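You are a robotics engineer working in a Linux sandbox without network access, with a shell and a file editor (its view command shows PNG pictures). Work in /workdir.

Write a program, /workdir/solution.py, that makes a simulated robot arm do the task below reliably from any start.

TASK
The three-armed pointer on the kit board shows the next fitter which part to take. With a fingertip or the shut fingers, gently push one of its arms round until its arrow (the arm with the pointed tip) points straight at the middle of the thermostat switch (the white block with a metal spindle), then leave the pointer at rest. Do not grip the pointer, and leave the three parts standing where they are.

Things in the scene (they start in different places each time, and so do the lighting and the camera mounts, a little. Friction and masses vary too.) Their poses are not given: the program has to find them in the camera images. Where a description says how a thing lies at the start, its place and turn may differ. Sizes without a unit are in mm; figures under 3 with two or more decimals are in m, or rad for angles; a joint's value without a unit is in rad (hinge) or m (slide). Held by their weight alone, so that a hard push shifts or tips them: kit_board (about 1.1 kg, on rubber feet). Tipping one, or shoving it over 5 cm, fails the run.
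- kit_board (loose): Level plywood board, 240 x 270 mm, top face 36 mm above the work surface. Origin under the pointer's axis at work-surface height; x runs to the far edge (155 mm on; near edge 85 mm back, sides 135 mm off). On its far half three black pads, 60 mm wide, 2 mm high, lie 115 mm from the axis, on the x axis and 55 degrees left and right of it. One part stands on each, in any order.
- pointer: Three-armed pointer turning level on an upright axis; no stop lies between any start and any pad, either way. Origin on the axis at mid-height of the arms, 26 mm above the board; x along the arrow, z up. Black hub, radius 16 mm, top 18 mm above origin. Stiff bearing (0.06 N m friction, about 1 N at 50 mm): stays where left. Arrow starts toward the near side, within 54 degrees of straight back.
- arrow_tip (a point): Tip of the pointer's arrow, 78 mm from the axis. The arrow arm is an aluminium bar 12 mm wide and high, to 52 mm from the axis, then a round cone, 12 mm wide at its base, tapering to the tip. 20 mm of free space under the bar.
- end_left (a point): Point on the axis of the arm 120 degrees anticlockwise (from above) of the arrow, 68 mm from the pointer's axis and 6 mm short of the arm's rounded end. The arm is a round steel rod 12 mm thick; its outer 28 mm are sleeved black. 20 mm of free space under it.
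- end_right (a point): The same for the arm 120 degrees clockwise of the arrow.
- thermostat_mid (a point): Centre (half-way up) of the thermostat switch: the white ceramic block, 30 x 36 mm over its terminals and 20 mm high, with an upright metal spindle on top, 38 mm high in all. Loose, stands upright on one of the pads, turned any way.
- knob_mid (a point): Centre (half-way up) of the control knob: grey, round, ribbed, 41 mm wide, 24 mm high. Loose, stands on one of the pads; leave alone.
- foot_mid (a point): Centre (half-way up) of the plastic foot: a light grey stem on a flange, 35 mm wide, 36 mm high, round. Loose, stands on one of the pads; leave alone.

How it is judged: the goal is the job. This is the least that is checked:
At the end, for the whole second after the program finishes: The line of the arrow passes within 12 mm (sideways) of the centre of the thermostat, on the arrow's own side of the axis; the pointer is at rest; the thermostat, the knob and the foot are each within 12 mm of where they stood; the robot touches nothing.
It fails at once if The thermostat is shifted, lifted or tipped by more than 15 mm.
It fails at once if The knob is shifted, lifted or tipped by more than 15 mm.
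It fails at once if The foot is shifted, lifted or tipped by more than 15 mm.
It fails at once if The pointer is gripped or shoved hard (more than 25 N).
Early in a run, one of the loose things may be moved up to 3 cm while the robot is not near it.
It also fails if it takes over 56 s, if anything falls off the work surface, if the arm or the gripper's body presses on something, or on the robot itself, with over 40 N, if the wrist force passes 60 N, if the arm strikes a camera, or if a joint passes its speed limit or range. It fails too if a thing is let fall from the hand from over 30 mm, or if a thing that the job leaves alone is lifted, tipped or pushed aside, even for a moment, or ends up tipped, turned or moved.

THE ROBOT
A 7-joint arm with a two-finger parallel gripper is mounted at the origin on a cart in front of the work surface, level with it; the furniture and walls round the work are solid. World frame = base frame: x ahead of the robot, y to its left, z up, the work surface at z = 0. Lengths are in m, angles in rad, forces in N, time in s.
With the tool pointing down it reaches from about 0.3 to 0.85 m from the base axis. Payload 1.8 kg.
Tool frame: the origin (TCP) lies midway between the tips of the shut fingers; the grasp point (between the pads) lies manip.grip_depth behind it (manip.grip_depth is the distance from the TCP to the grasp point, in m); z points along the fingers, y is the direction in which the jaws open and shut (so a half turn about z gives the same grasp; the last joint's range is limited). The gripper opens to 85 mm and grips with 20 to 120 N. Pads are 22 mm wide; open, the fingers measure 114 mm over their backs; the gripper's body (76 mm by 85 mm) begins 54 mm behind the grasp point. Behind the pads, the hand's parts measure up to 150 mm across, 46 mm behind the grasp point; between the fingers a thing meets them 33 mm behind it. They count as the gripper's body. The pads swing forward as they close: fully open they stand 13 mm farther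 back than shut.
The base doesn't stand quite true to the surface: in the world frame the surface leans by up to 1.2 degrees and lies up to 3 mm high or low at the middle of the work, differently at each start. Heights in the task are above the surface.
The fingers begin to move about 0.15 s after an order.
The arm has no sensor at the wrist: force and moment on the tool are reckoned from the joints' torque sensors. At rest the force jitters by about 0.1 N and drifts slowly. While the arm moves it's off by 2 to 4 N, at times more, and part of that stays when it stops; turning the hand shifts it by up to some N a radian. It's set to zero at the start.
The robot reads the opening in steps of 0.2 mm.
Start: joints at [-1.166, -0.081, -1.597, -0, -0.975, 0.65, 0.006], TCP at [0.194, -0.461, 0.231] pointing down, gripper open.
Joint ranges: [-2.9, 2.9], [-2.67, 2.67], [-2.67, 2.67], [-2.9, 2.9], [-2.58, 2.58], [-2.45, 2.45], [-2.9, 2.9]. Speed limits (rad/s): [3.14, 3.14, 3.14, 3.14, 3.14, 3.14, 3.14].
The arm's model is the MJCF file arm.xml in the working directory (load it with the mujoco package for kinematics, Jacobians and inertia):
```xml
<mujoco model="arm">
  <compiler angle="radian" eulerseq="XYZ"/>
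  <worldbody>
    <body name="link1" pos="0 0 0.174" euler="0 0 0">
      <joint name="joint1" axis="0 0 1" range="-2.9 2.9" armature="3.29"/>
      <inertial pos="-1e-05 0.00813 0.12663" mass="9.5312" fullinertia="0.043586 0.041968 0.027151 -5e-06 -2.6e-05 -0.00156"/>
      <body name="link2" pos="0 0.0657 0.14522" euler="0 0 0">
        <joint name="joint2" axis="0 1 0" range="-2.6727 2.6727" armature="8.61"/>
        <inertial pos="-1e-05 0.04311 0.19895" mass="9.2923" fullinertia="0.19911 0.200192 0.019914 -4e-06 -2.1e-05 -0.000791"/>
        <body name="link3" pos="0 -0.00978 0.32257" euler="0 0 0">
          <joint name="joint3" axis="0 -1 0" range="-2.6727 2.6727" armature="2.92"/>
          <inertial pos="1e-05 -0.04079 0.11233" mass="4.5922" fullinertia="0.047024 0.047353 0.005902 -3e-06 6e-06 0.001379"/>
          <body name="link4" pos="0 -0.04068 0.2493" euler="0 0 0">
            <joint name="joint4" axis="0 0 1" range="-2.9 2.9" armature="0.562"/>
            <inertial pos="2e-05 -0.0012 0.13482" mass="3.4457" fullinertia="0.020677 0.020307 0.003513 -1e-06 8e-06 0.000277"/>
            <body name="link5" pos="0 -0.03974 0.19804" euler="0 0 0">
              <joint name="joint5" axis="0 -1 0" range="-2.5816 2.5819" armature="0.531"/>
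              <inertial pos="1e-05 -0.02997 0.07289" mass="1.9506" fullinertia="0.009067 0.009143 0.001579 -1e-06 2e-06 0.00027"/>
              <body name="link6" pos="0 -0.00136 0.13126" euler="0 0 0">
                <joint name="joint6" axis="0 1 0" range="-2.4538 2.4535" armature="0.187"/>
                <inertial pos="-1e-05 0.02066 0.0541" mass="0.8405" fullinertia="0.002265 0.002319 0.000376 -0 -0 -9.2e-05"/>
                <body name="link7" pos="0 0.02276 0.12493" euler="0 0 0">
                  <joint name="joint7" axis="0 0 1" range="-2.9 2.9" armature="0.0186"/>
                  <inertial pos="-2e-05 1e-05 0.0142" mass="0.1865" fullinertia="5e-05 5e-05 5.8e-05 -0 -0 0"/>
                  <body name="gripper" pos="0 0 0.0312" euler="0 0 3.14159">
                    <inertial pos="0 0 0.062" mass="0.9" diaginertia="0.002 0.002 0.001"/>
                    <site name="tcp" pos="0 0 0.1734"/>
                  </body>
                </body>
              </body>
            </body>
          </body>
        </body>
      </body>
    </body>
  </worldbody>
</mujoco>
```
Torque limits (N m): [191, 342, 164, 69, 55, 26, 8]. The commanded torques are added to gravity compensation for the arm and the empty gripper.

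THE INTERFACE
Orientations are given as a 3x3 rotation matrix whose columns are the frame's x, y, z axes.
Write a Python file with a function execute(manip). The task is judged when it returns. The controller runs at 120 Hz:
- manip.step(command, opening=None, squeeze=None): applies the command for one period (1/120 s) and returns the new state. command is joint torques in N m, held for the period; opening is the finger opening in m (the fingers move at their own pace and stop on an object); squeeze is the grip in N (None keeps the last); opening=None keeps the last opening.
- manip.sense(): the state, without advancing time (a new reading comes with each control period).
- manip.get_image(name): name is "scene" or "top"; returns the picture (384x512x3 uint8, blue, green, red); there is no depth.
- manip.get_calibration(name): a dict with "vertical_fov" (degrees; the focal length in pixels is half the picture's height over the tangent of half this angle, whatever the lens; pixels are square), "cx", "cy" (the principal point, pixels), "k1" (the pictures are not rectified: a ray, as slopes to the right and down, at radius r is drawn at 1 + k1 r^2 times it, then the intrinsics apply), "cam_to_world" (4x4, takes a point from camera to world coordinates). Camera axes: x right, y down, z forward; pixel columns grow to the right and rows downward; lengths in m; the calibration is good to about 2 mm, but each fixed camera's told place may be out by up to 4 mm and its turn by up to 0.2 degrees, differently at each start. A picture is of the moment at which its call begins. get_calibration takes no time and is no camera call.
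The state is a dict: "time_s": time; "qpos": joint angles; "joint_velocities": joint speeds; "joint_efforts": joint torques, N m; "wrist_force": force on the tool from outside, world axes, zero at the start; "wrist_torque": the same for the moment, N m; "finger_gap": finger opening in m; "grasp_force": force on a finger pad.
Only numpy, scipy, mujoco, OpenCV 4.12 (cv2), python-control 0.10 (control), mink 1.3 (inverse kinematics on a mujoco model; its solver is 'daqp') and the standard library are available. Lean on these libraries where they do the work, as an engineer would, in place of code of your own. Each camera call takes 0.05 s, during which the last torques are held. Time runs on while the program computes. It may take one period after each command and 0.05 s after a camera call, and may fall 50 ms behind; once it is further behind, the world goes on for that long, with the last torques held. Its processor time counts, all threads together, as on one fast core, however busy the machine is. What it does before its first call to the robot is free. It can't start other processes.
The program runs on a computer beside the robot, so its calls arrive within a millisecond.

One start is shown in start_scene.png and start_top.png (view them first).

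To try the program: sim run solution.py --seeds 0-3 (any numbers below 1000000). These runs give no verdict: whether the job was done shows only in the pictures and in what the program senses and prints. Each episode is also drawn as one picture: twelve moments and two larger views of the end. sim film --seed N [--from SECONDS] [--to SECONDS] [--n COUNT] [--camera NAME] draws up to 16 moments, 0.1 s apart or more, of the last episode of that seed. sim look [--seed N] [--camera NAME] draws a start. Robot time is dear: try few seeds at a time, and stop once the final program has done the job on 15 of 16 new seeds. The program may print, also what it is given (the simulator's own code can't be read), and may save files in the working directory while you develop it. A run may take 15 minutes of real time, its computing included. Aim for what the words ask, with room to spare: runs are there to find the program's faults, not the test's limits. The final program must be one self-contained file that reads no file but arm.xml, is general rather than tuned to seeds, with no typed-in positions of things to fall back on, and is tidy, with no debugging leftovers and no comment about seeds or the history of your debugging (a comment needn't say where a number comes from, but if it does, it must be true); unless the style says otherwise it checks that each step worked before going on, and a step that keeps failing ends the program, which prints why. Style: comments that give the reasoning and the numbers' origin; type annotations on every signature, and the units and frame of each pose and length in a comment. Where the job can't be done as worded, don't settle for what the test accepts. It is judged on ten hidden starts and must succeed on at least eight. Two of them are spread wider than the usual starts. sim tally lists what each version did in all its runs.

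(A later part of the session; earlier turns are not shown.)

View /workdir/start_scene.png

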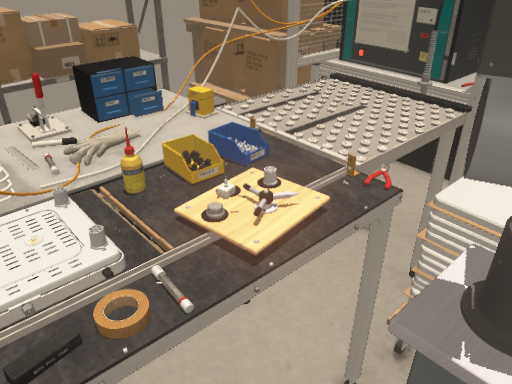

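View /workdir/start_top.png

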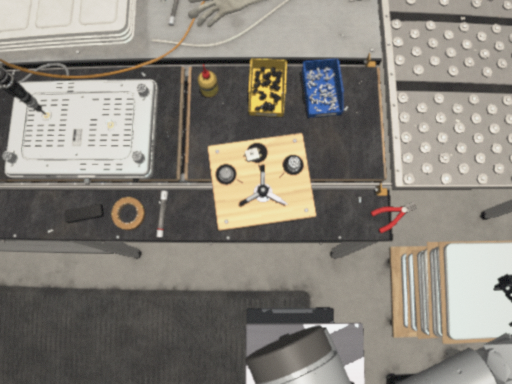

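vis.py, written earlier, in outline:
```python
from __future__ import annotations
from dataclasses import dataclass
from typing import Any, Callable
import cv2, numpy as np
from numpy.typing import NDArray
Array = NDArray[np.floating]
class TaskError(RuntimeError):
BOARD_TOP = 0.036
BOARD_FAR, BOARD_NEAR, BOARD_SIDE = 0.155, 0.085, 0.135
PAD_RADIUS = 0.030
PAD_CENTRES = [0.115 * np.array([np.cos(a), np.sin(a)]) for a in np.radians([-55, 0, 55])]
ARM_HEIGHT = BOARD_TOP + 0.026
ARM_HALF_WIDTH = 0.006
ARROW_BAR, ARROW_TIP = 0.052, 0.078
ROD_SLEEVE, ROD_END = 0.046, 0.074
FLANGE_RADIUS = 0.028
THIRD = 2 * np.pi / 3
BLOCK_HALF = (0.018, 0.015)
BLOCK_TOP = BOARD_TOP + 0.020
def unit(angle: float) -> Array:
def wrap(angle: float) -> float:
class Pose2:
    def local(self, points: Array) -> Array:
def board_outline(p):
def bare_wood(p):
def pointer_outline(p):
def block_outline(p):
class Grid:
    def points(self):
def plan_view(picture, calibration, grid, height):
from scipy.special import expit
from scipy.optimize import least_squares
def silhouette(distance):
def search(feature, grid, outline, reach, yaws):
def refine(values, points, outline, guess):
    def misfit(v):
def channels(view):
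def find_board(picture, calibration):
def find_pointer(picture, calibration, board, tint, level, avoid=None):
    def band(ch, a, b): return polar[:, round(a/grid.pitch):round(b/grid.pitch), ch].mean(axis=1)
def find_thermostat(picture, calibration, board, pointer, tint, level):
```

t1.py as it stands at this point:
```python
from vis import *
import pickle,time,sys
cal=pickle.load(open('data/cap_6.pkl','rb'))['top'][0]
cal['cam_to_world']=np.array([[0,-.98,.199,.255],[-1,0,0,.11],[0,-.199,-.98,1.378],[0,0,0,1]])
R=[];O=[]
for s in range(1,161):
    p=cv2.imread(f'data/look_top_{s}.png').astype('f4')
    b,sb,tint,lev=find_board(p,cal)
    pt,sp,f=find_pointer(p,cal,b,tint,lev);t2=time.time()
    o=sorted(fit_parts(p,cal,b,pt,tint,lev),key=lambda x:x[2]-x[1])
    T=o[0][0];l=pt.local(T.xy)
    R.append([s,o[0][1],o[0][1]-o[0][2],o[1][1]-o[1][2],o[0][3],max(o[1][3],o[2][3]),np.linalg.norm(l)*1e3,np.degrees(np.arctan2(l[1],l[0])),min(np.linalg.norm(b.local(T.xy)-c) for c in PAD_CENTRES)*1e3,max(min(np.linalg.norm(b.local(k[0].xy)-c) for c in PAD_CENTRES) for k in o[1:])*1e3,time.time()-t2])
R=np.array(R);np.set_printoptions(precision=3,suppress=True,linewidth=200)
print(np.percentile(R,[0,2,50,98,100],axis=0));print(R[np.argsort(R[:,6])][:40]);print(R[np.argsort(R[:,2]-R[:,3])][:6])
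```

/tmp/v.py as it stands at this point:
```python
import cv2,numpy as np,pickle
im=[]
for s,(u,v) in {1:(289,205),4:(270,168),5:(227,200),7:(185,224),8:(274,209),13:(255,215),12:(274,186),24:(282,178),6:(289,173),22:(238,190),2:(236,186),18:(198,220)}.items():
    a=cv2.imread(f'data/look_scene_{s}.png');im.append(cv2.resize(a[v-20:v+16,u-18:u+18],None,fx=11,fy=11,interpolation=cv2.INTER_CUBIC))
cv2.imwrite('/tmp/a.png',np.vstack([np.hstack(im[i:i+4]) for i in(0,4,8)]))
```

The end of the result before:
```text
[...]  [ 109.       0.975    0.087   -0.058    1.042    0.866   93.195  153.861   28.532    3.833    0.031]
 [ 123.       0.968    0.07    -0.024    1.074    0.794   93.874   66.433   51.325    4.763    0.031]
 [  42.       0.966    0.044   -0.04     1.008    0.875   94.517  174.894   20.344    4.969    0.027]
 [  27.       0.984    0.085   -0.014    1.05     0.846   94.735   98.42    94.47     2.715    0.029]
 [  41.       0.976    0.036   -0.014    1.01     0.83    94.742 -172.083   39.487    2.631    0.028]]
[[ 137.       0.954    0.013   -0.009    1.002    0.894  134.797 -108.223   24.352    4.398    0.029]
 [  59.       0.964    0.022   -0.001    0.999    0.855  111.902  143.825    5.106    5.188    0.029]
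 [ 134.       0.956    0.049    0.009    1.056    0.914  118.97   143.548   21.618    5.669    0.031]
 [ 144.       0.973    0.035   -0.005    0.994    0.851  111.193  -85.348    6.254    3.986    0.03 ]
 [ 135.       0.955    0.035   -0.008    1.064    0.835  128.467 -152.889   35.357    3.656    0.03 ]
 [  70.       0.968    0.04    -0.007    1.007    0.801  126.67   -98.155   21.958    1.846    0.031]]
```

```bash
cd /workdir; cat > solution.py <<'E'
"""Turn the kit board's pointer until its arrow points at the thermostat switch.

The arm parks clear of the board, surveys it with the top camera, pushes one arm
of the pointer round with the shut fingers, parks and surveys again. The first
stroke stops short on purpose: where the pointer then stands shows how far the
camera's idea of the axis is off, and the next stroke takes that out.

Units are m, rad, N and s. Poses are in the world (robot base) frame, with angles
anticlockwise from its x axis seen from above, unless a comment says otherwise.
"""

from __future__ import annotations

from collections.abc import Callable
from dataclasses import dataclass
from typing import Any

import cv2
import mink
import mujoco
import numpy as np
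from numpy.typing import NDArray
from scipy.ndimage import gaussian_filter1d
from scipy.optimize import least_squares
from scipy.special import expit

Array = NDArray[Any]
# Points (..., 2) in a thing's own frame -> signed distance to its edge (m, negative inside).
Outline = Callable[[Array], Array]
# Progress 0..1 -> tool pose (TCP x, y, z in m, yaw in rad; world frame, fingers down).
Path = Callable[[float], Array]

# ---- Sizes from the task description (m; heights above the work surface) ----
BOARD_TOP = 0.036
BOARD_FAR, BOARD_NEAR, BOARD_SIDE = 0.155, 0.085, 0.135  # edges, from the axis
PAD_RADIUS, PAD_DISTANCE = 0.030, 0.115
PAD_BEARINGS = np.radians([-55.0, 0.0, 55.0])  # board frame
ARM_HEIGHT = BOARD_TOP + 0.026  # mid-height of the pointer's arms
ARM_HALF_WIDTH = 0.006
ARROW_BAR, ARROW_TIP, ROD_END = 0.052, 0.078, 0.074  # from the axis
THIRD = 2 * np.pi / 3  # rad between the pointer's arms
BLOCK_HALF = (0.018, 0.015)  # the thermostat's block in plan
BLOCK_TOP = BOARD_TOP + 0.020
TIME_LIMIT = 56.0

# ---- Sizes estimated from the camera pictures (m) ----
FLANGE_RADIUS = 0.028  # the bearing's flange under the hub
SPINDLE_RADIUS = 0.003
EDGE_SOFTNESS = 0.0012  # logistic scale of an edge; a top-camera pixel is 2.7 mm

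# ---- Pushing ----
# The pads (22 mm wide) then span 39..61 mm from the axis: 23 mm clear of the hub
# and 13 mm inside a rod's end, against a camera error of up to about 9 mm.
PUSH_RADIUS = 0.050
# 14 mm above the board and 12 mm below the arms' middle; the surface's lean and
# offset can take about 6 mm from either.
PUSH_HEIGHT = BOARD_TOP + 0.014
# High enough for the hand not to hide the board from the scene camera.
HOVER_HEIGHT = BOARD_TOP + 0.140
FINGER_HALF_THICKNESS = 0.008  # shut fingers, along the jaws' direction
# Angle (rad) by which the fingers' centre trails the arm that they push.
CONTACT_LAG = float(np.arcsin((ARM_HALF_WIDTH + FINGER_HALF_THICKNESS) / PUSH_RADIUS))
RUN_UP = np.radians(22.0)  # the fingers come down 19 mm of arc short of touching
BACK_OFF = np.radians(8.0)  # and draw back 7 mm before they rise
STOP_SHORT = np.radians(12.0)  # 10 mm of arc, more than the camera's error
# Fingers' centre to a part's centre: half diagonals (14 and 24 mm) and camera error.
PART_CLEARANCE = 0.050
AIM_TOLERANCE = 0.003  # m sideways at the thermostat, a quarter of what is allowed
# Change of wrist force (N) that stops a move near the board: turning the pointer
# takes about 1.2 N, the reading is off by up to 4 N in motion, and 25 N is a shove.
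FORCE_GUARD = 11.0

PERIOD = 1 / 120


class TaskError(RuntimeError):
    """A step could not be done or could not be confirmed."""


class Blocked(TaskError):
    """The hand met more force than pushing the pointer explains."""


# ------------------------------------------------------------------ geometry


def unit(angle: float) -> Array:
    """Level unit vector at `angle` (rad)."""
    return np.array([np.cos(angle), np.sin(angle)])


def wrap(angle: float) -> float:
    """`angle` (rad) brought into [-pi, pi)."""
    return float((angle + np.pi) % (2 * np.pi) - np.pi)


@dataclass(frozen=True)
class Pose2:
    """Place and turn of a thing in plan."""

    xy: Array  # m, world
    yaw: float  # rad, world

    def local(self, points: Array) -> Array:
        """World points (..., 2; m) in this thing's frame (m)."""
        c, s = unit(self.yaw)
        return (points - self.xy) @ np.array([[c, -s], [s, c]])


def board_outline(p: Array) -> Array:
    """Outline of the board (board frame, m)."""
    x, y = p[..., 0], p[..., 1]
    return np.max([x - BOARD_FAR, -x - BOARD_NEAR, np.abs(y) - BOARD_SIDE], axis=0)


def wood_outline(p: Array) -> Array:
    """Outline of the bare wood: the board less pads and flange (board frame, m)."""
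    covers = [np.linalg.norm(p - PAD_DISTANCE * unit(a), axis=-1) - PAD_RADIUS for a in PAD_BEARINGS]
    covers.append(np.linalg.norm(p, axis=-1) - FLANGE_RADIUS)
    return np.maximum(board_outline(p), -np.min(covers, axis=0))


def pointer_outline(p: Array) -> Array:
    """Outline of the arrow and the two rods (pointer frame, m)."""
    x, y = p[..., 0], p[..., 1]
    half_width = np.interp(x, [ARROW_BAR, ARROW_TIP], [ARM_HALF_WIDTH, 0.0])
    arms = [np.max([np.abs(y) - half_width, -x, x - ARROW_TIP], axis=0)]
    for direction in (unit(THIRD), unit(-THIRD)):
        along = np.clip(p @ direction, 0.0, ROD_END - ARM_HALF_WIDTH)
        arms.append(np.linalg.norm(p - along[..., None] * direction, axis=-1) - ARM_HALF_WIDTH)
    return np.min(arms, axis=0)


def block_outline(p: Array) -> Array:
    """Outline of the thermostat's block (its own frame, m)."""
    return np.max(np.abs(p) - BLOCK_HALF, axis=-1)


def round_part_outline(p: Array) -> Array:
    """Outline that suits both the foot and the knob, 35 and 41 mm wide (own frame, m)."""
    return np.linalg.norm(p, axis=-1) - 0.018


# -------------------------------------------------------------------- vision


@dataclass(frozen=True)
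class Grid:
    """Square level grid; columns run along world x and rows along world y."""

    centre: Array  # m, world x and y
    half: int  # cells from the centre to an edge
    pitch: float  # m per cell

    def points(self) -> Array:
        """World x, y (m) of every cell."""
        ticks = np.arange(-self.half, self.half + 1) * self.pitch
        return self.centre + np.dstack(np.meshgrid(ticks, ticks))


@dataclass(frozen=True)
class Photo:
    """A camera picture (float, blue-green-red) with its calibration."""

    pixels: Array
    calibration: dict[str, Any]

    def plan(self, grid: Grid, height: float) -> tuple[Array, Array]:
        """Blue and yellow (mean of green and red) seen on `grid` at world z = `height` (m)."""
        cal = self.calibration
        focal = self.pixels.shape[0] / 2 / np.tan(np.radians(cal["vertical_fov"]) / 2)
        intrinsics = np.array([[focal, 0, cal["cx"]], [0, focal, cal["cy"]], [0, 0, 1]])
        x0, y0 = grid.centre - grid.half * grid.pitch
        cell_to_world = np.array([[grid.pitch, 0, x0], [0, grid.pitch, y0], [0, 0, height], [0, 0, 1]])
        cell_to_ray = (np.linalg.inv(cal["cam_to_world"]) @ cell_to_world)[:3]
        size = 2 * grid.half + 1
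        # OpenCV's rectification takes any homography in place of a rotation.
        maps = cv2.initUndistortRectifyMap(
            intrinsics, np.array([cal["k1"], 0, 0, 0]), np.linalg.inv(cell_to_ray),
            np.eye(3), (size, size), cv2.CV_32FC1)
        view = np.maximum(cv2.remap(self.pixels, *maps, cv2.INTER_CUBIC), 1.0)
        return view[..., 0], view[..., 1:].mean(axis=-1)


@dataclass(frozen=True)
class Board:
    """The board's pose and its colour in the present light."""

    pose: Pose2
    tint: float  # blue over yellow of the wood, which a shadow hardly changes
    level: float  # yellow of lit wood


@dataclass(frozen=True)
class Layout:
    """What one survey found."""

    board: Board
    pointer: Pose2  # on the axis, x along the arrow
    thermostat: Pose2  # centre of the block
    others: list[Array]  # centres of the knob and the foot (m, world)

    def parts(self) -> Array:
        """Centres (3, 2; m, world) of the three parts."""
        return np.array([self.thermostat.xy, *self.others])

    def target(self) -> tuple[float, float]:
        """The thermostat's distance from the axis (m) and bearing from the arrow (rad)."""
        x, y = self.pointer.local(self.thermostat.xy)
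        return float(np.hypot(x, y)), float(np.arctan2(y, x))


def silhouette(distance: Array) -> Array:
    """Share (0..1) of a blurred pixel that lies inside an outline `distance` (m) away."""
    return expit(-distance / EDGE_SOFTNESS)


def standardised(values: Array) -> Array:
    """`values` with zero mean and unit length, so that a dot product is a correlation."""
    values = values - values.mean()
    return values / (np.linalg.norm(values) + 1e-9)


def fit_outline(values: Array, points: Array, outline: Outline, guess: Pose2) -> tuple[Pose2, float]:
    """Pose whose silhouette best matches `values` at `points` (m, world), and the correlation."""
    seen = standardised(values)

    def misfit(v: Array) -> Array:
        """Residuals for the pose v = x, y (m), yaw (rad), world."""
        return standardised(silhouette(outline(Pose2(v[:2], v[2]).local(points)))) - seen

    fit = least_squares(misfit, [*guess.xy, guess.yaw], x_scale=[0.001, 0.001, 0.02], ftol=1e-4, max_nfev=15)
    return Pose2(fit.x[:2], wrap(fit.x[2])), 1.0 - fit.cost


def find_board(photo: Photo) -> Board:
    """Search all of the arm's reach for the pattern of bare wood, then fit its edges."""
    grid = Grid(np.array([0.575, 0.0]), 75, 0.007)  # centred on the 0.3..0.85 m reach
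    blue, yellow = photo.plan(grid, BOARD_TOP)
    # Capped at about the wood's own saturation, so that yellower things count no more;
    # the 40 grey levels keep noise on the dark bench from reading as colour.
    woodness = np.clip((yellow - blue) / (yellow + 40), 0.0, 0.2)
    stencil = Grid(np.zeros(2), 30, grid.pitch)  # reaches the far corners, 205 mm out
    upright = silhouette(wood_outline(stencil.points())).astype(np.float32)
    matches = []
    for degrees in range(-90, 91, 6):  # the far edge faces away from the robot
        turn = cv2.getRotationMatrix2D((stencil.half, stencil.half), -degrees, 1.0)
        scores = cv2.matchTemplate(woodness, cv2.warpAffine(upright, turn, upright.shape), cv2.TM_CCOEFF_NORMED)
        _, score, _, cell = cv2.minMaxLoc(scores)
        xy = grid.centre + (np.array(cell) + stencil.half - grid.half) * grid.pitch
        matches.append((score, Pose2(xy, np.radians(degrees))))
    guess = max(matches, key=lambda match: match[0])[1]

    grid = Grid(guess.xy, 75, 0.003)
    points = grid.points()
    blue, yellow = photo.plan(grid, BOARD_TOP)
    distance = wood_outline(guess.local(points))
    wood, edge = distance < -0.010, np.abs(distance) < 0.012
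    woodness = np.clip(yellow - blue, 0.0, np.percentile((yellow - blue)[wood], 30))
    pose, match = fit_outline(woodness[edge], points[edge], wood_outline, guess)
    if match < 0.55:  # true boards scored 0.77 or more in sample pictures
        raise TaskError(f"the board is not in view (match {match:.2f})")
    return Board(pose, float(np.median((blue / yellow)[wood])), float(np.percentile(yellow[wood], 75)))


def find_pointer(photo: Photo, board: Board, ignore: Pose2 | None) -> Pose2:
    """The pointer's axis and arrow, leaving out the pixels of the block at `ignore`."""
    grid = Grid(board.pose.xy, 60, 0.0015)
    points = grid.points()
    blue, yellow = photo.plan(grid, ARM_HEIGHT)
    # Grey is about 0.25 bluer than the wood; black is darker than wood in shadow.
    metal = np.clip((blue / yellow - board.tint) / 0.25, 0.0, 1.0)
    black = np.clip((0.55 - yellow / board.level) / 0.2, 0.0, 1.0)

    def band(image: Array, inner: float, outer: float) -> Array:
        """Mean of `image` between two radii (m) for each degree of world bearing."""
        polar = cv2.warpPolar(image, (grid.half, 360), (grid.half, grid.half), grid.half, cv2.INTER_LINEAR)
        return polar[:, round(inner / grid.pitch):round(outer / grid.pitch)].mean(axis=1)

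    # A rod is metal out to 46 mm and black beyond; the arrow is metal all along.
    sleeve = band(black, 0.050, 0.068)
    rod = band(metal, 0.033, 0.044) + sleeve
    score = band(metal, 0.033, 0.066) - sleeve + np.roll(rod, 120) + np.roll(rod, -120)
    guess = Pose2(grid.centre, np.radians(np.argmax(gaussian_filter1d(score, 3, mode="wrap"))))

    radius = np.linalg.norm(points - grid.centre, axis=-1)
    used = (radius > FLANGE_RADIUS + 0.005) & (radius < ARROW_TIP)
    used &= pointer_outline(guess.local(points)) < 0.010
    if ignore is not None:
        used &= block_outline(ignore.local(points)) > 0.006
    pose, match = fit_outline(np.maximum(metal, black)[used], points[used], pointer_outline, guess)
    if match < 0.6 or np.linalg.norm(pose.xy - board.pose.xy) > 0.008:
        raise TaskError(f"the pointer cannot be made out (match {match:.2f})")
    return pose


def find_parts(photo: Photo, board: Board, pointer: Pose2) -> tuple[Pose2, list[Array]]:
    """The thermostat's pose and the other two parts' centres (m, world).

    The whole board is searched, as the thermostat may stand well off its pad.
    """
    grid = Grid(board.pose.xy, 105, 0.002)
    points = grid.points()
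    blue, yellow = photo.plan(grid, BLOCK_TOP)
    # Near zero on wood, shadows and pads alike, and high on white or grey things.
    white = np.maximum(blue - board.tint * yellow, 0.0)
    free = board_outline(board.pose.local(points)) < 0.012
    free &= pointer_outline(pointer.local(points)) > 0.004
    free &= np.linalg.norm(points - pointer.xy, axis=-1) > FLANGE_RADIUS + 0.012
    blobs = cv2.GaussianBlur(white * free, (0, 0), 0.008 / grid.pitch)

    found = []
    for _ in range(3):
        peak = points[np.unravel_index(np.argmax(blobs), blobs.shape)]
        radius = np.linalg.norm(points - peak, axis=-1)
        blobs[radius < 0.032] = 0.0
        used, top = free & (radius < 0.027), free & (radius < 0.013)
        # The cap flattens marks on the top face, which leaves the outline to be matched.
        values = np.minimum(white[used], np.percentile(white[top], 20))
        turns = [Pose2(peak, yaw) for yaw in np.radians(np.arange(0, 180, 15))]
        guess = max(turns, key=lambda pose: standardised(values) @ standardised(
            silhouette(block_outline(pose.local(points[used])))))
        block, as_block = fit_outline(values, points[used], block_outline, guess)
        _, as_round = fit_outline(values, points[used], round_part_outline, guess)
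        # The thermostat is both the squarest part and the brightest; the weight gives
        # the two cues about the same spread.
        brightness = np.median(yellow[top]) / board.level
        found.append((as_block - as_round + 0.3 * brightness, as_block, block))
    found.sort(key=lambda part: -part[0])
    (best, match, thermostat), runner_up = found[0], found[1][0]
    if match < 0.8 or best - runner_up < 0.01:
        raise TaskError(f"the thermostat cannot be told from the other parts (match {match:.2f})")
    return thermostat, [part[2].xy for part in found[1:]]


def read_layout(photo: Photo) -> Layout:
    """Find everything in a top picture that shows the whole board."""
    board = find_board(photo)
    thermostat, others = find_parts(photo, board, find_pointer(photo, board, None))
    # Fitted again without the block, which can merge with the end of an arm.
    return Layout(board, find_pointer(photo, board, thermostat), thermostat, others)


def changed_area(before: Photo, after: Photo, board: Board) -> float:
    """Area (m^2) of the board that is wood in one picture and not in the other."""
    grid = Grid(board.pose.xy, 70, 0.003)
    inside = board_outline(board.pose.local(grid.points())) < 0.0
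    old, new = (np.divide(*photo.plan(grid, BOARD_TOP)) for photo in (before, after))
    # The hand's shadow shifts the tint by less than half the step from wood to grey,
    # and the opening drops the fringes along its edge.
    changed = (np.abs(new - old) > 0.17) & inside
    changed = cv2.morphologyEx(changed.astype(np.uint8), cv2.MORPH_OPEN, np.ones((2, 2), np.uint8))
    return float(changed.sum()) * grid.pitch**2


# --------------------------------------------------------------------- robot


class Robot:
    """Torque-controlled arm that keeps its fingers shut and pointing down."""

    # Per joint, 1/s. The heavy joints are kept well under their elastic modes; the light
    # wrist joints need more to overcome friction.
    BANDWIDTH = np.array([18.0, 18.0, 18.0, 22.0, 22.0, 24.0, 30.0])
    TORQUE_LIMIT = np.array([191.0, 342.0, 164.0, 69.0, 55.0, 26.0, 8.0])  # N m
    WRIST_TURN = 2.5  # rad either way that the last joint is given, of its 2.9

    def __init__(self, manip: Any) -> None:
        self.model = mujoco.MjModel.from_xml_path("arm.xml")
        self.model.opt.gravity[:] = 0.0  # the robot compensates gravity itself
        self.data = mujoco.MjData(self.model)
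        self.reference = mink.Configuration(self.model)
        self.tool = mink.FrameTask("tcp", "site", position_cost=1.0, orientation_cost=0.3)
        # A weak pull to the start posture settles the spare joint; base and wrist turn freely.
        self.posture = mink.PostureTask(self.model, cost=0.003 * np.array([0.1, 1, 1, 3, 1, 1, 0.1]))
        self.limits = [mink.ConfigurationLimit(self.model)]
        self.manip = manip
        self.state = manip.sense()
        q = np.array(self.state["qpos"])
        self.reference.update(q)
        self.posture.set_target(q)
        self.speed = np.zeros(7)  # of the reference, rad/s
        self.integral = np.zeros(7)  # of the joint error, rad s
        start = self.reference.get_transform_frame_to_world("tcp", "site")
        x_axis = start.rotation().as_matrix()[:, 0]
        # Tool poses: TCP x, y, z (m) and the yaw of the tool's x axis (rad), world.
        self.park = np.array([*start.translation(), np.arctan2(x_axis[1], x_axis[0])])
        self.pose = self.park.copy()
        # With the tool down, yaw = bearing of the TCP - last joint + this (rad).
        self.yaw_offset = self.park[3] - np.arctan2(self.park[1], self.park[0]) + q[6]

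    @property
    def time(self) -> float:
        """Seconds since the start of the run."""
        return float(self.state["time_s"])

    def neutral_yaw(self, xy: Array) -> float:
        """Tool yaw (rad) at which the last joint is mid-range with the TCP over `xy` (m)."""
        return float(np.arctan2(xy[1], xy[0]) + self.yaw_offset)

    def tcp(self) -> Array:
        """Measured position of the TCP (m, world)."""
        self.data.qpos[:] = self.state["qpos"]
        mujoco.mj_kinematics(self.model, self.data)
        return self.data.site("tcp").xpos.copy()

    def servo(self, pose: Array) -> None:
        """Track the tool pose `pose` for one period, by computed torque with a PID law."""
        self.pose = pose
        rotation = mink.SO3.from_z_radians(pose[3]) @ mink.SO3.from_x_radians(np.pi)
        self.tool.set_target(mink.SE3.from_rotation_and_translation(rotation, pose[:3]))
        speed = mink.solve_ik(self.reference, [self.tool, self.posture], PERIOD, "daqp", 1e-4, limits=self.limits)
        error = self.reference.q - self.state["qpos"]
        self.reference.integrate_inplace(speed, PERIOD)
        feed = np.clip((speed - self.speed) / PERIOD, -8.0, 8.0)
        self.speed = speed
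        self.integral = np.clip(self.integral + error * PERIOD, -0.01, 0.01)
        w = self.BANDWIDTH
        self.data.qpos[:] = self.state["qpos"]
        self.data.qvel[:] = speed
        self.data.qacc[:] = (feed + 1.8 * w * (speed - self.state["joint_velocities"])
                             + w**2 * error + 0.2 * w**3 * self.integral)
        mujoco.mj_inverse(self.model, self.data)
        torque = np.clip(self.data.qfrc_inverse, -self.TORQUE_LIMIT, self.TORQUE_LIMIT)
        self.state = self.manip.step(torque, opening=0.0, squeeze=20.0)

    def hold(self, seconds: float) -> None:
        """Stay at the present tool pose."""
        for _ in range(round(seconds / PERIOD)):
            self.servo(self.pose)

    def follow(self, path: Path, seconds: float, guarded: bool = False) -> None:
        """Run along `path` with minimum jerk; if `guarded`, stop on an unexpected force."""
        resting_force = np.array(self.state["wrist_force"])
        force = np.zeros(3)
        for t in np.linspace(0.0, 1.0, round(seconds / PERIOD) + 1)[1:]:
            self.servo(path(t**3 * (10 - 15 * t + 6 * t**2)))
            force += 0.5 * (self.state["wrist_force"] - resting_force - force)
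            if guarded and np.linalg.norm(force) > FORCE_GUARD:
                raise Blocked(f"the fingers met {np.linalg.norm(force):.0f} N")

    def move(self, goal: Array, seconds: float, guarded: bool = False) -> None:
        """Go straight to the tool pose `goal`."""
        start = self.pose
        self.follow(lambda s: start + s * (goal - start), seconds, guarded)

    def settle(self, tolerance: float) -> None:
        """Wait until the TCP is within `tolerance` (m) of where it was sent."""
        for _ in range(15):
            self.hold(0.1)
            if np.linalg.norm(self.tcp() - self.pose[:3]) < tolerance:
                return
        raise TaskError("the arm does not reach the pose it was sent to")

    def photo(self, camera: str, frames: int = 1) -> Photo:
        """Mean of `frames` pictures, with the arm held still between them."""
        pictures = []
        for _ in range(frames):
            pictures.append(self.manip.get_image(camera))
            self.state = self.manip.sense()
            self.hold(0.05)
        return Photo(np.mean(pictures, axis=0, dtype=np.float32), self.manip.get_calibration(camera))


# ------------------------------------------------------------------- the job


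@dataclass(frozen=True)
class Stroke:
    """One push: the fingers go round the axis at PUSH_RADIUS."""

    axis: Array  # m, world
    arm: int  # which arm is pushed: thirds of a turn anticlockwise from the arrow
    sense: float  # +1 anticlockwise, -1 clockwise
    start: float  # bearing of the fingers from the axis as they come down (rad, world)
    end: float  # and at the end of the push (rad, world; not wrapped)


@dataclass(frozen=True)
class Contact:
    """What a stroke showed about the camera's error near one bearing."""

    bearing: float  # of the pushed arm (rad, world)
    bias: float  # how much farther anticlockwise the arm ended than expected (rad)


def turn_needed(layout: Layout) -> float:
    """Signed turn (rad) of the pointer to its goal, the shorter way round."""
    distance, bearing = layout.target()
    if distance > ARROW_TIP + SPINDLE_RADIUS + 0.002:
        return bearing
    # The spindle stands in the way of the tip, so stop beside it.
    aside = SPINDLE_RADIUS + AIM_TOLERANCE
    return bearing - np.sign(bearing) * aside / distance


def plan_stroke(layout: Layout, contact: Contact | None) -> Stroke:
    """The stroke that gets the pointer nearest its goal with the fingers clear of the parts."""
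    turn = turn_needed(layout)
    sense = float(np.sign(turn))
    axis = layout.pointer.xy
    options = []
    # The rod behind the arrow comes first: it ends farthest from the thermostat.
    for arm in (-int(sense), int(sense), 0):
        bearing = layout.pointer.yaw + arm * THIRD
        known = contact is not None and abs(wrap(bearing + turn - contact.bearing)) < 2.5 * STOP_SHORT
        advance = abs(turn) if known else abs(turn) - min(STOP_SHORT, abs(turn) / 2)
        touch = bearing - sense * CONTACT_LAG - (contact.bias if known else 0.0)
        steps = np.linspace(-RUN_UP, advance, 100)
        fingers = axis + PUSH_RADIUS * unit(touch + sense * steps).T
        clear = np.linalg.norm(fingers[:, None] - layout.parts(), axis=-1).min(axis=1) > PART_CLEARANCE
        reached = advance if clear.all() else steps[max(np.argmin(clear) - 1, 0)]
        if reached > 0.0:
            options.append((reached, Stroke(axis, arm, sense, touch - sense * RUN_UP, touch + sense * reached)))
    if not options:
        raise TaskError("the parts leave the fingers no room behind any arm")
    return max(options, key=lambda option: option[0])[1]


def tool_pose(robot: Robot, stroke: Stroke, bearing: float, height: float) -> Array:
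    """Tool pose with the TCP at `bearing` (rad) from the axis and at world z = `height` (m).

    The hand turns with the pointer so that the back of a finger lies flat on the arm.
    Of the two half turns that do so, the one is taken that suits the end of the stroke;
    early in a long stroke the last joint may wait at its limit.
    """
    neutral = robot.neutral_yaw(stroke.axis)
    arm_at_end = stroke.end + stroke.sense * CONTACT_LAG
    lead = stroke.sense * np.clip(abs(stroke.end - stroke.start) / 2, 0.0, robot.WRIST_TURN - np.pi / 2)
    turn_at_end = lead + wrap(2 * (arm_at_end - neutral - lead)) / 2
    turn = np.clip(turn_at_end + bearing - stroke.end, -robot.WRIST_TURN, robot.WRIST_TURN)
    return np.array([*(stroke.axis + PUSH_RADIUS * unit(bearing)), height, neutral + turn])


def push(robot: Robot, stroke: Stroke) -> float:
    """Come down, push and rise again; returns the bearing (rad, world) the fingers reached."""

    def sweep(start: float, end: float) -> None:
        """Go round between two bearings (rad), at 0.6 rad/s (30 mm/s) or less on average."""
        robot.follow(lambda s: tool_pose(robot, stroke, start + s * (end - start), PUSH_HEIGHT),
                     0.5 + abs(end - start) / 0.6, guarded=True)

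    try:
        # Quickly to 15 mm above the hub, the highest thing on the board, then slowly.
        robot.move(tool_pose(robot, stroke, stroke.start, ARM_HEIGHT + 0.033), 0.8)
        robot.settle(0.002)
        robot.move(tool_pose(robot, stroke, stroke.start, PUSH_HEIGHT), 1.2, guarded=True)
        sweep(stroke.start, stroke.end)
        robot.settle(0.001)
        x, y = robot.tcp()[:2] - stroke.axis
        sweep(stroke.end, stroke.end - stroke.sense * BACK_OFF)
        return float(np.arctan2(y, x))
    finally:
        robot.move(np.array([*robot.pose[:2], HOVER_HEIGHT, robot.pose[3]]), 1.0)


def learn(stroke: Stroke, reached: float, before: Layout, after: Layout) -> Contact:
    """Compare where the pushed arm stands with the bearing (rad) the fingers reached."""
    bearing = after.pointer.yaw + stroke.arm * THIRD
    bias = wrap(bearing - reached - stroke.sense * CONTACT_LAG)
    if abs(wrap(after.pointer.yaw - before.pointer.yaw)) < np.radians(0.7):
        # The fingers never touched, so this is only a bound; go a little farther next time.
        bias -= stroke.sense * np.radians(2.0)
    if abs(bias) > RUN_UP:
        raise TaskError("the pointer did not follow the fingers")
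    return Contact(bearing, bias)


def survey(robot: Robot) -> Layout:
    """Read the board from the top camera; the arm must be parked."""
    failure = None
    for _ in range(3):
        robot.hold(0.3)
        try:
            return read_layout(robot.photo("top", frames=3))
        except TaskError as error:
            failure = error
    raise failure


def turn_pointer(robot: Robot) -> None:
    """Survey and push until a survey shows the arrow on the thermostat."""
    robot.hold(1.5)
    if robot.state["finger_gap"] > 0.003:
        raise TaskError("the fingers did not shut")
    witness, layout = robot.photo("scene"), survey(robot)
    contact = None
    setbacks = 0
    while True:
        distance, bearing = layout.target()
        print(f"{robot.time:4.1f} s: the thermostat is {distance * 1e3:.0f} mm from the axis, "
              f"{np.degrees(bearing):+.1f} degrees ({distance * bearing * 1e3:+.1f} mm) from the arrow")
        if abs(turn_needed(layout)) * distance < AIM_TOLERANCE:
            return
        stroke = plan_stroke(layout, contact)
        # 11 s covers a stroke's other moves and the survey after it.
        if robot.time + 11.0 + abs(stroke.end - stroke.start) / 0.6 > TIME_LIMIT - 1.0:
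            raise TaskError("no time is left for another stroke")
        robot.move(tool_pose(robot, stroke, stroke.start, HOVER_HEIGHT), 2.3)
        robot.settle(0.003)
        reached = None
        try:
            if changed_area(witness, robot.photo("scene"), layout.board) > 2e-4:
                raise Blocked("something moved since the survey")
            reached = push(robot, stroke)
        except Blocked as error:
            setbacks += 1
            print(f"{robot.time:4.1f} s: stroke given up, {error}")
        robot.move(robot.park, 2.3)
        if setbacks > 2:
            raise TaskError("three strokes had to be given up")
        previous = layout
        witness, layout = robot.photo("scene"), survey(robot)
        if reached is not None:
            contact = learn(stroke, reached, previous, layout)


def execute(manip: Any) -> None:
    """Entry point."""
    cv2.setNumThreads(1)
    robot = Robot(manip)
    try:
        turn_pointer(robot)
        print("Done: the arrow points at the thermostat.")
    except TaskError as error:
        print(f"Stopped: {error}.")
    robot.hold(0.3)
E
cat > dbg_tail.py <<'E'

# ---- debug wrapper
import pickle as _pk, time as _t
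_L=dict(steps=[],photos=[],notes=[])
_servo=Robot.servo
def _s(self,pose):
    _servo(self,pose);s=self.state
    _L['steps'].append([s['time_s'],*pose,*self.tcp(),*s['wrist_force'],*s['qpos'],*self.reference.q,s['finger_gap']])
Robot.servo=_s
_ph=Robot.photo
def _p(self,c,frames=1):
    p=_ph(self,c,frames);_L['photos'].append((self.time,c,p.pixels.round().astype('u1'),p.calibration));return p
Robot.photo=_p
_ca=changed_area
def changed_area(*a):
    v=_ca(*a);print('  changed mm2',round(v*1e6));return v
_le=learn
def learn(st,r,b,a):
    c=_le(st,r,b,a);print('  arm',st.arm,'sense',st.sense,'bias*sense deg %.1f'%np.degrees(c.bias*st.sense),'reach err %.2f'%np.degrees(wrap(r-st.end)),'moved mm: board %.1f thermo %.1f turn %.1f'%(1e3*np.linalg.norm(a.board.pose.xy-b.board.pose.xy),1e3*np.linalg.norm(a.thermostat.xy-b.thermostat.xy),np.degrees(wrap(2*(a.thermostat.yaw-b.thermostat.yaw))/2)));return c
_ex=execute
def execute(manip):
    try:_ex(manip)
    finally:
        n=f'data/run_{_t.time_ns()}.pkl';_pk.dump(_L,open(n,'wb'));print(n)
E
cat > t2.py <<'E'
from solution import *
import solution,pickle,time
cal=pickle.load(open('data/cap_6.pkl','rb'))['top'][0]
cal['cam_to_world']=np.array([[0,-.98,.199,.255],[-1,0,0,.11],[0,-.199,-.98,1.378],[0,0,0,1]])
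import vis
class M:
    def sense(s):return dict(time_s=0,qpos=np.array([-1.166,-0.081,-1.597,0,-0.975,0.65,0.006]),joint_velocities=np.zeros(7),wrist_force=np.zeros(3))
    def step(s,*a,**k):
        d=s.sense();d['qpos']=s.r.reference.q;d['joint_velocities']=s.r.speed;s.log.append([*d['qpos'],*s.r.speed]);return d
m=M();m.log=[];r=Robot(m);m.r=r;print(r.park,r.yaw_offset)
for s in range(1,161):
    p=cv2.imread(f'data/look_top_{s}.png').astype('f4');t=time.time()
    try:L=read_layout(Photo(p,cal))
    except TaskError as e:print(s,e);continue
    t=time.time()-t
    b,sb,tint,lev=vis.find_board(p,cal);pt,sp,f=vis.find_pointer(p,cal,b,tint,lev)
    T=sorted(vis.fit_parts(p,cal,b,pt,tint,lev),key=lambda x:x[2]-x[1])[0][0]
    if np.linalg.norm(T.xy-L.thermostat.xy)>.001 or abs(wrap(pt.yaw-L.pointer.yaw))>.015:print(s,'diff',T,L.thermostat,pt,L.pointer)
    st=plan_stroke(L,None)
    if st.arm!=-st.sense:print(s,st.arm,np.degrees([st.end-st.start,L.target()[1]]))
    if s<=30:
        r.move(tool_pose(r,st,st.start,HOVER_HEIGHT),2.3);push(r,st);r.move(r.park,2.3)
A=np.array(m.log);np.set_printoptions(precision=2,suppress=True);print(t,A.min(0),A.max(0))
E
python t2.py
```

```text
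[ 0.19416987 -0.46105388  0.23125591 -1.17199735] 0.006199314485968882
6 0 [-166.07867417 -167.43418129]
51 0 [-179.65567298 -177.61564736]
67 0 [-162.60149013 -163.82895797]
72 0 [159.30429577 164.22032429]
96 0 [187.92325592 177.92325592]
136 0 [178.91607523 178.82002257]
142 0 [-185.53512315 -177.4283387 ]
0.06271910667419434 [-1.17 -0.52 -2.02 -0.   -1.17  0.37 -2.53 -1.71 -0.93 -0.74 -0.   -0.42
 -0.24 -1.98] [ 0.49  0.39 -1.35  0.   -0.74  0.7   2.53  1.63  0.94  0.77  0.    0.42
  0.29  2.37]
```

```bash
cd /workdir; cat solution.py dbg_tail.py > dbg.py; sim run dbg.py --seeds 5; cat > plot.py <<'E'
import pickle,sys,glob,numpy as np,cv2
f=sys.argv[1] if len(sys.argv)>1 else sorted(glob.glob('data/run_*'))[-1]
A=np.array(pickle.load(open(f,'rb'))['steps']);t=A[:,0]
P=[('tcp err mm',(A[:,5:8]-A[:,1:4])*1e3),('force',A[:,8:11]),('z',A[:,3:4]),('q err mrad',(A[:,11:18]-A[:,18:25])*1e3)]
im=np.full((1200,1800,3),255,'u1');C=[(0,0,255),(0,160,0),(255,0,0),(0,160,200),(200,0,200),(200,200,0),(0,0,0)]
for i,(n,y) in enumerate(P):
    lo,hi=y.min(),y.max();Y=lambda v:i*300+290-(v-lo)/(hi-lo)*270
    cv2.line(im,(0,int(Y(0))),(1800,int(Y(0))),(200,)*3) if lo<0 else 0
    for k in range(y.shape[1]):cv2.polylines(im,[np.c_[t/t[-1]*1800,Y(y[:,k])].astype('i4')],0,C[k])
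    cv2.putText(im,f'{n} {lo:.2f}..{hi:.2f}  T={t[-1]:.1f}',(5,i*300+15),0,.6,0)
cv2.imwrite('/tmp/a.png',im);print('gaps',np.round(np.diff(t)[np.diff(t)>.01],3))
E
python plot.py
```

View /tmp/a.png

```text
seed 5: ran (29.58 s, 0.36 s of it while the program computed)
  peaks (forces smoothed over 0.04 s; joint_speed as a share of its limit): {'wrist_N': 4.14, 'joint_speed': 0.75}
  printed:
     2.2 s: the thermostat is 132 mm from the axis, +154.4 degrees (+357.0 mm) from the arrow
      changed mm2 0
      arm -1 sense 1.0 bias*sense deg 7.1 reach err 0.13 moved mm: board 0.1 thermo 0.0 turn -0.0
    17.0 s: the thermostat is 132 mm from the axis, +4.6 degrees (+10.7 mm) from the arrow
      changed mm2 0
      arm -1 sense 1.0 bias*sense deg 7.3 reach err 0.11 moved mm: board 0.0 thermo 0.0 turn -0.0
    27.8 s: the thermostat is 132 mm from the axis, -0.3 degrees (-0.7 mm) from the arrow
    Done: the arrow points at the thermostat.
    data/run_1799222760334112116.pkl
seed 5 drawn, picture: /workdir/pics/film_4_5.png
1 run
gaps [0.058 0.058 0.058 0.058 0.083 0.058 0.058 0.058 0.058 0.058 0.083 0.058
 0.058 0.058 0.058 0.058 0.075]
```

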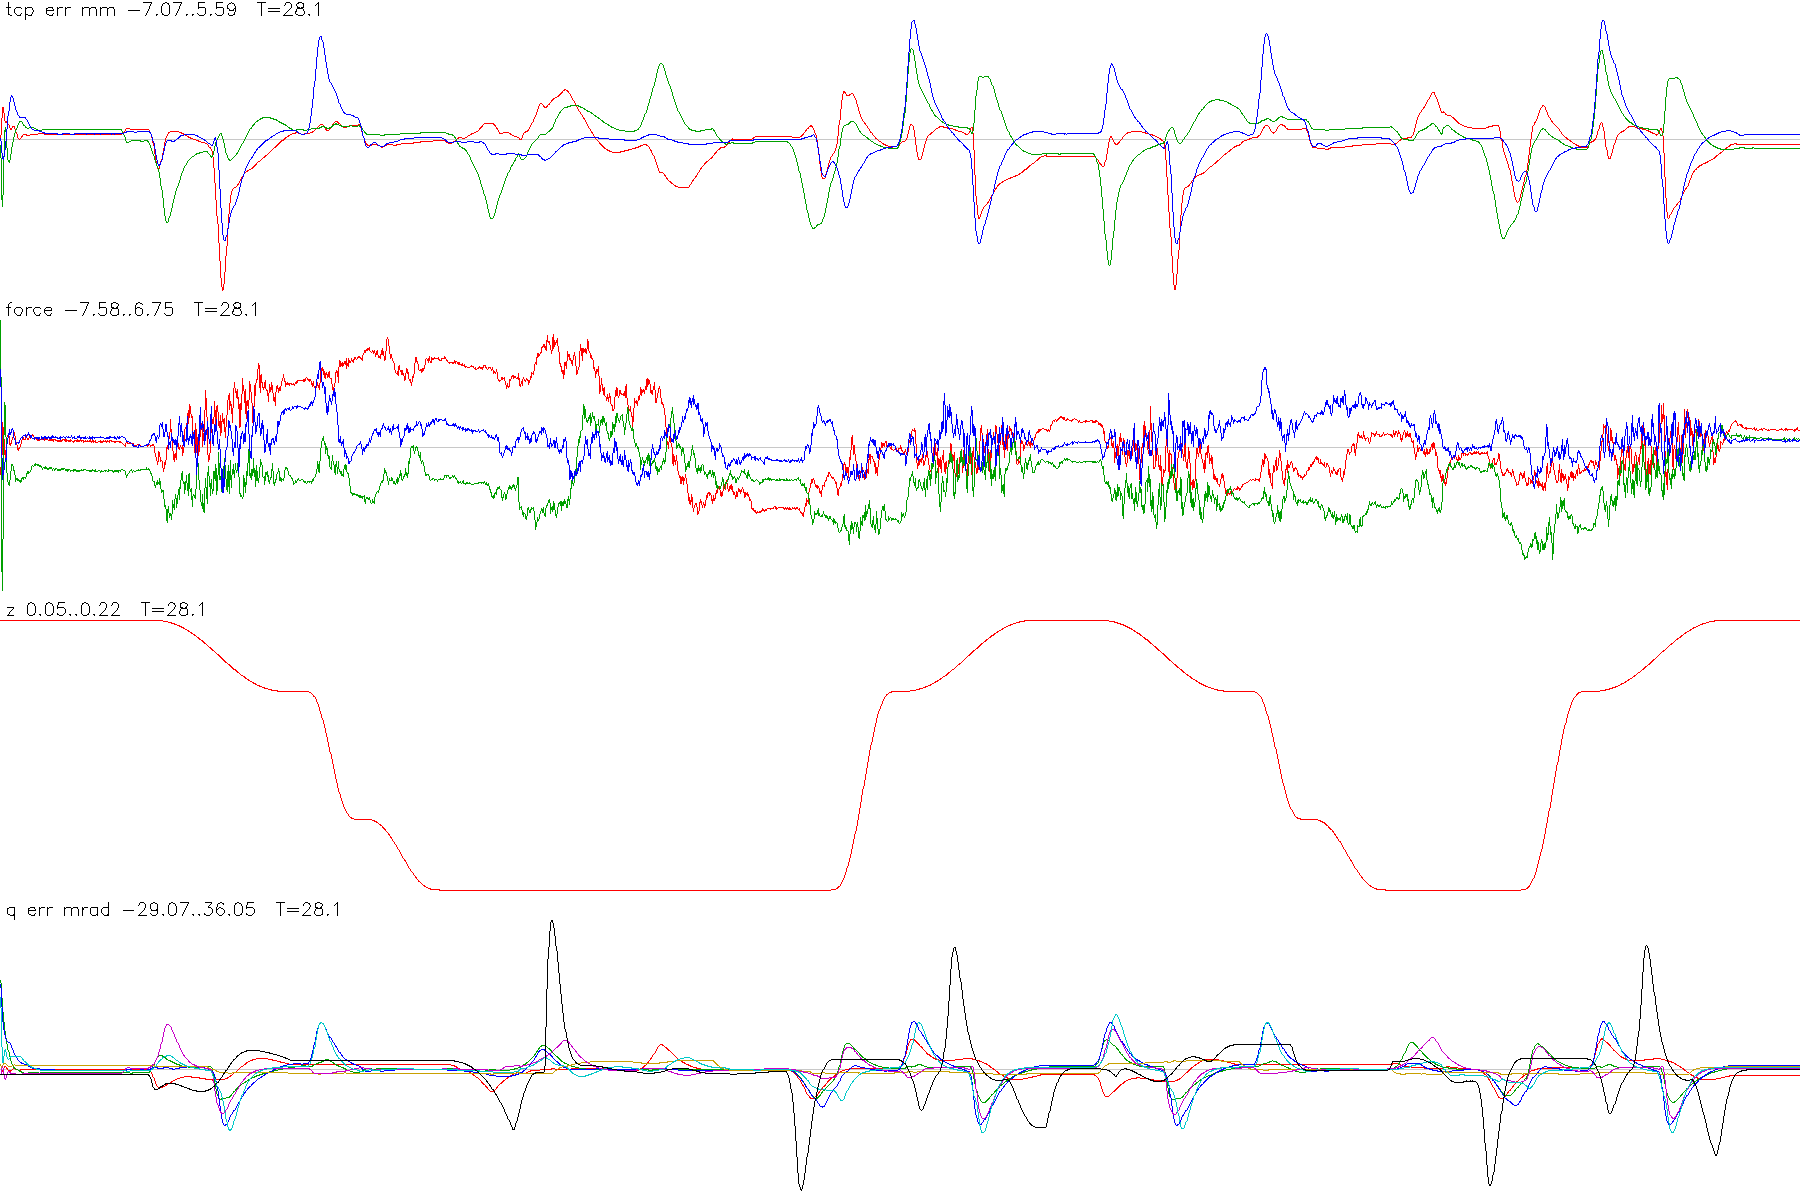

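View /workdir/pics/film_4_5.png

```bash
cd /workdir; sim film --seed 5 --from 6 --to 13.5 --n 6 --camera scene; sim tally
```

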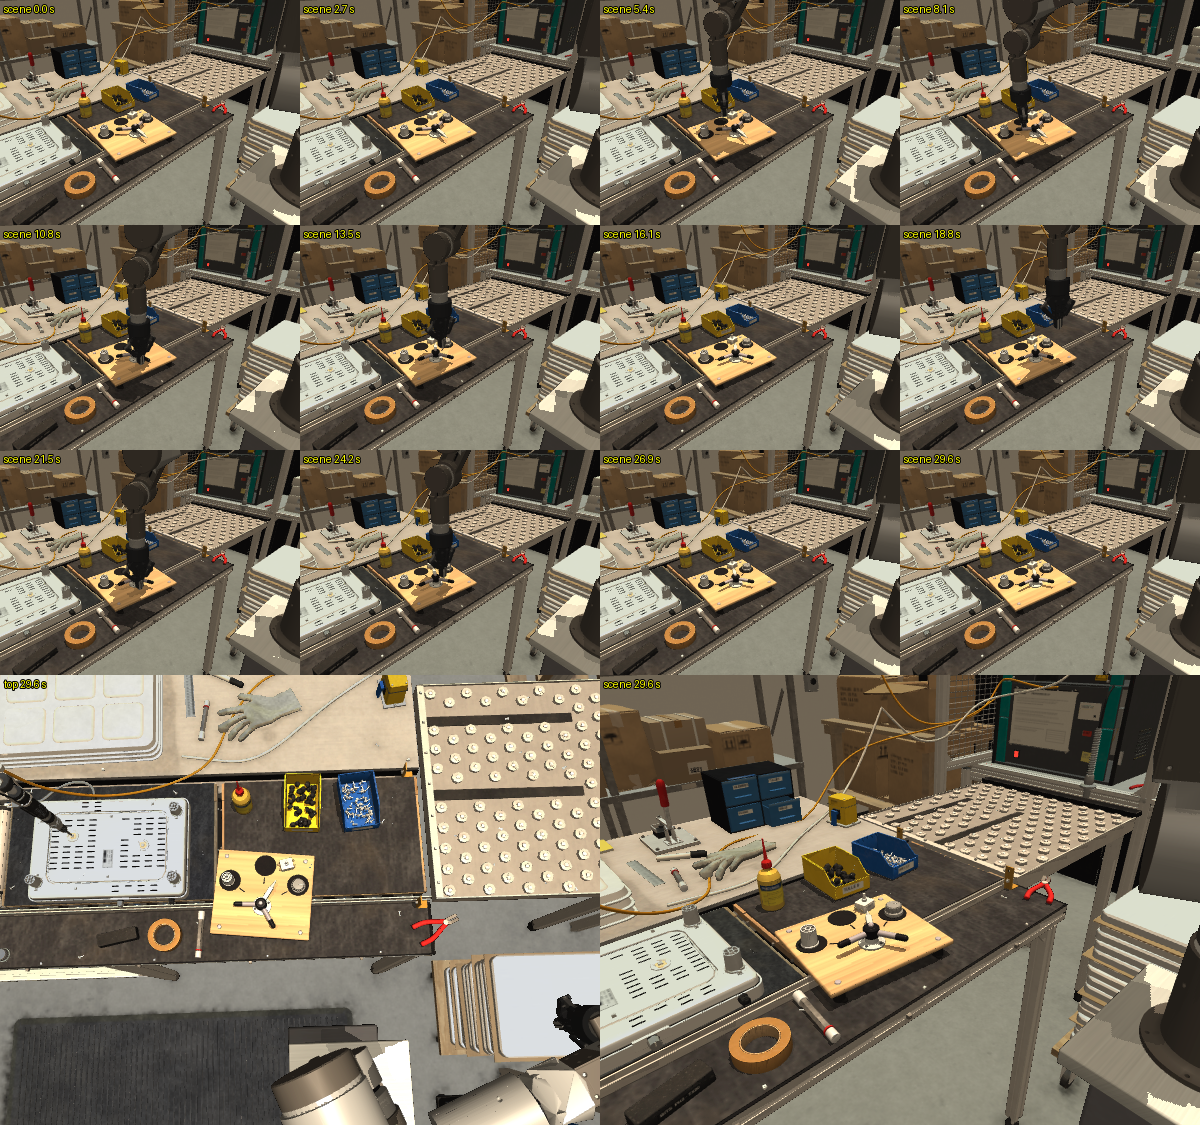

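```text
picture: /workdir/pics/part_0_5.png
version 1, cap.py: 3 runs, on seeds 5-6,20; peak wrist force 2 N, highest fall 0 mm, largest shift of a thing to be left alone 0 mm
version 2, dbg.py: 1 runs, on seeds 5; peak wrist force 4 N, highest fall 0 mm, largest shift of a thing to be left alone 0 mm
The program as it stands hasn't run.
```

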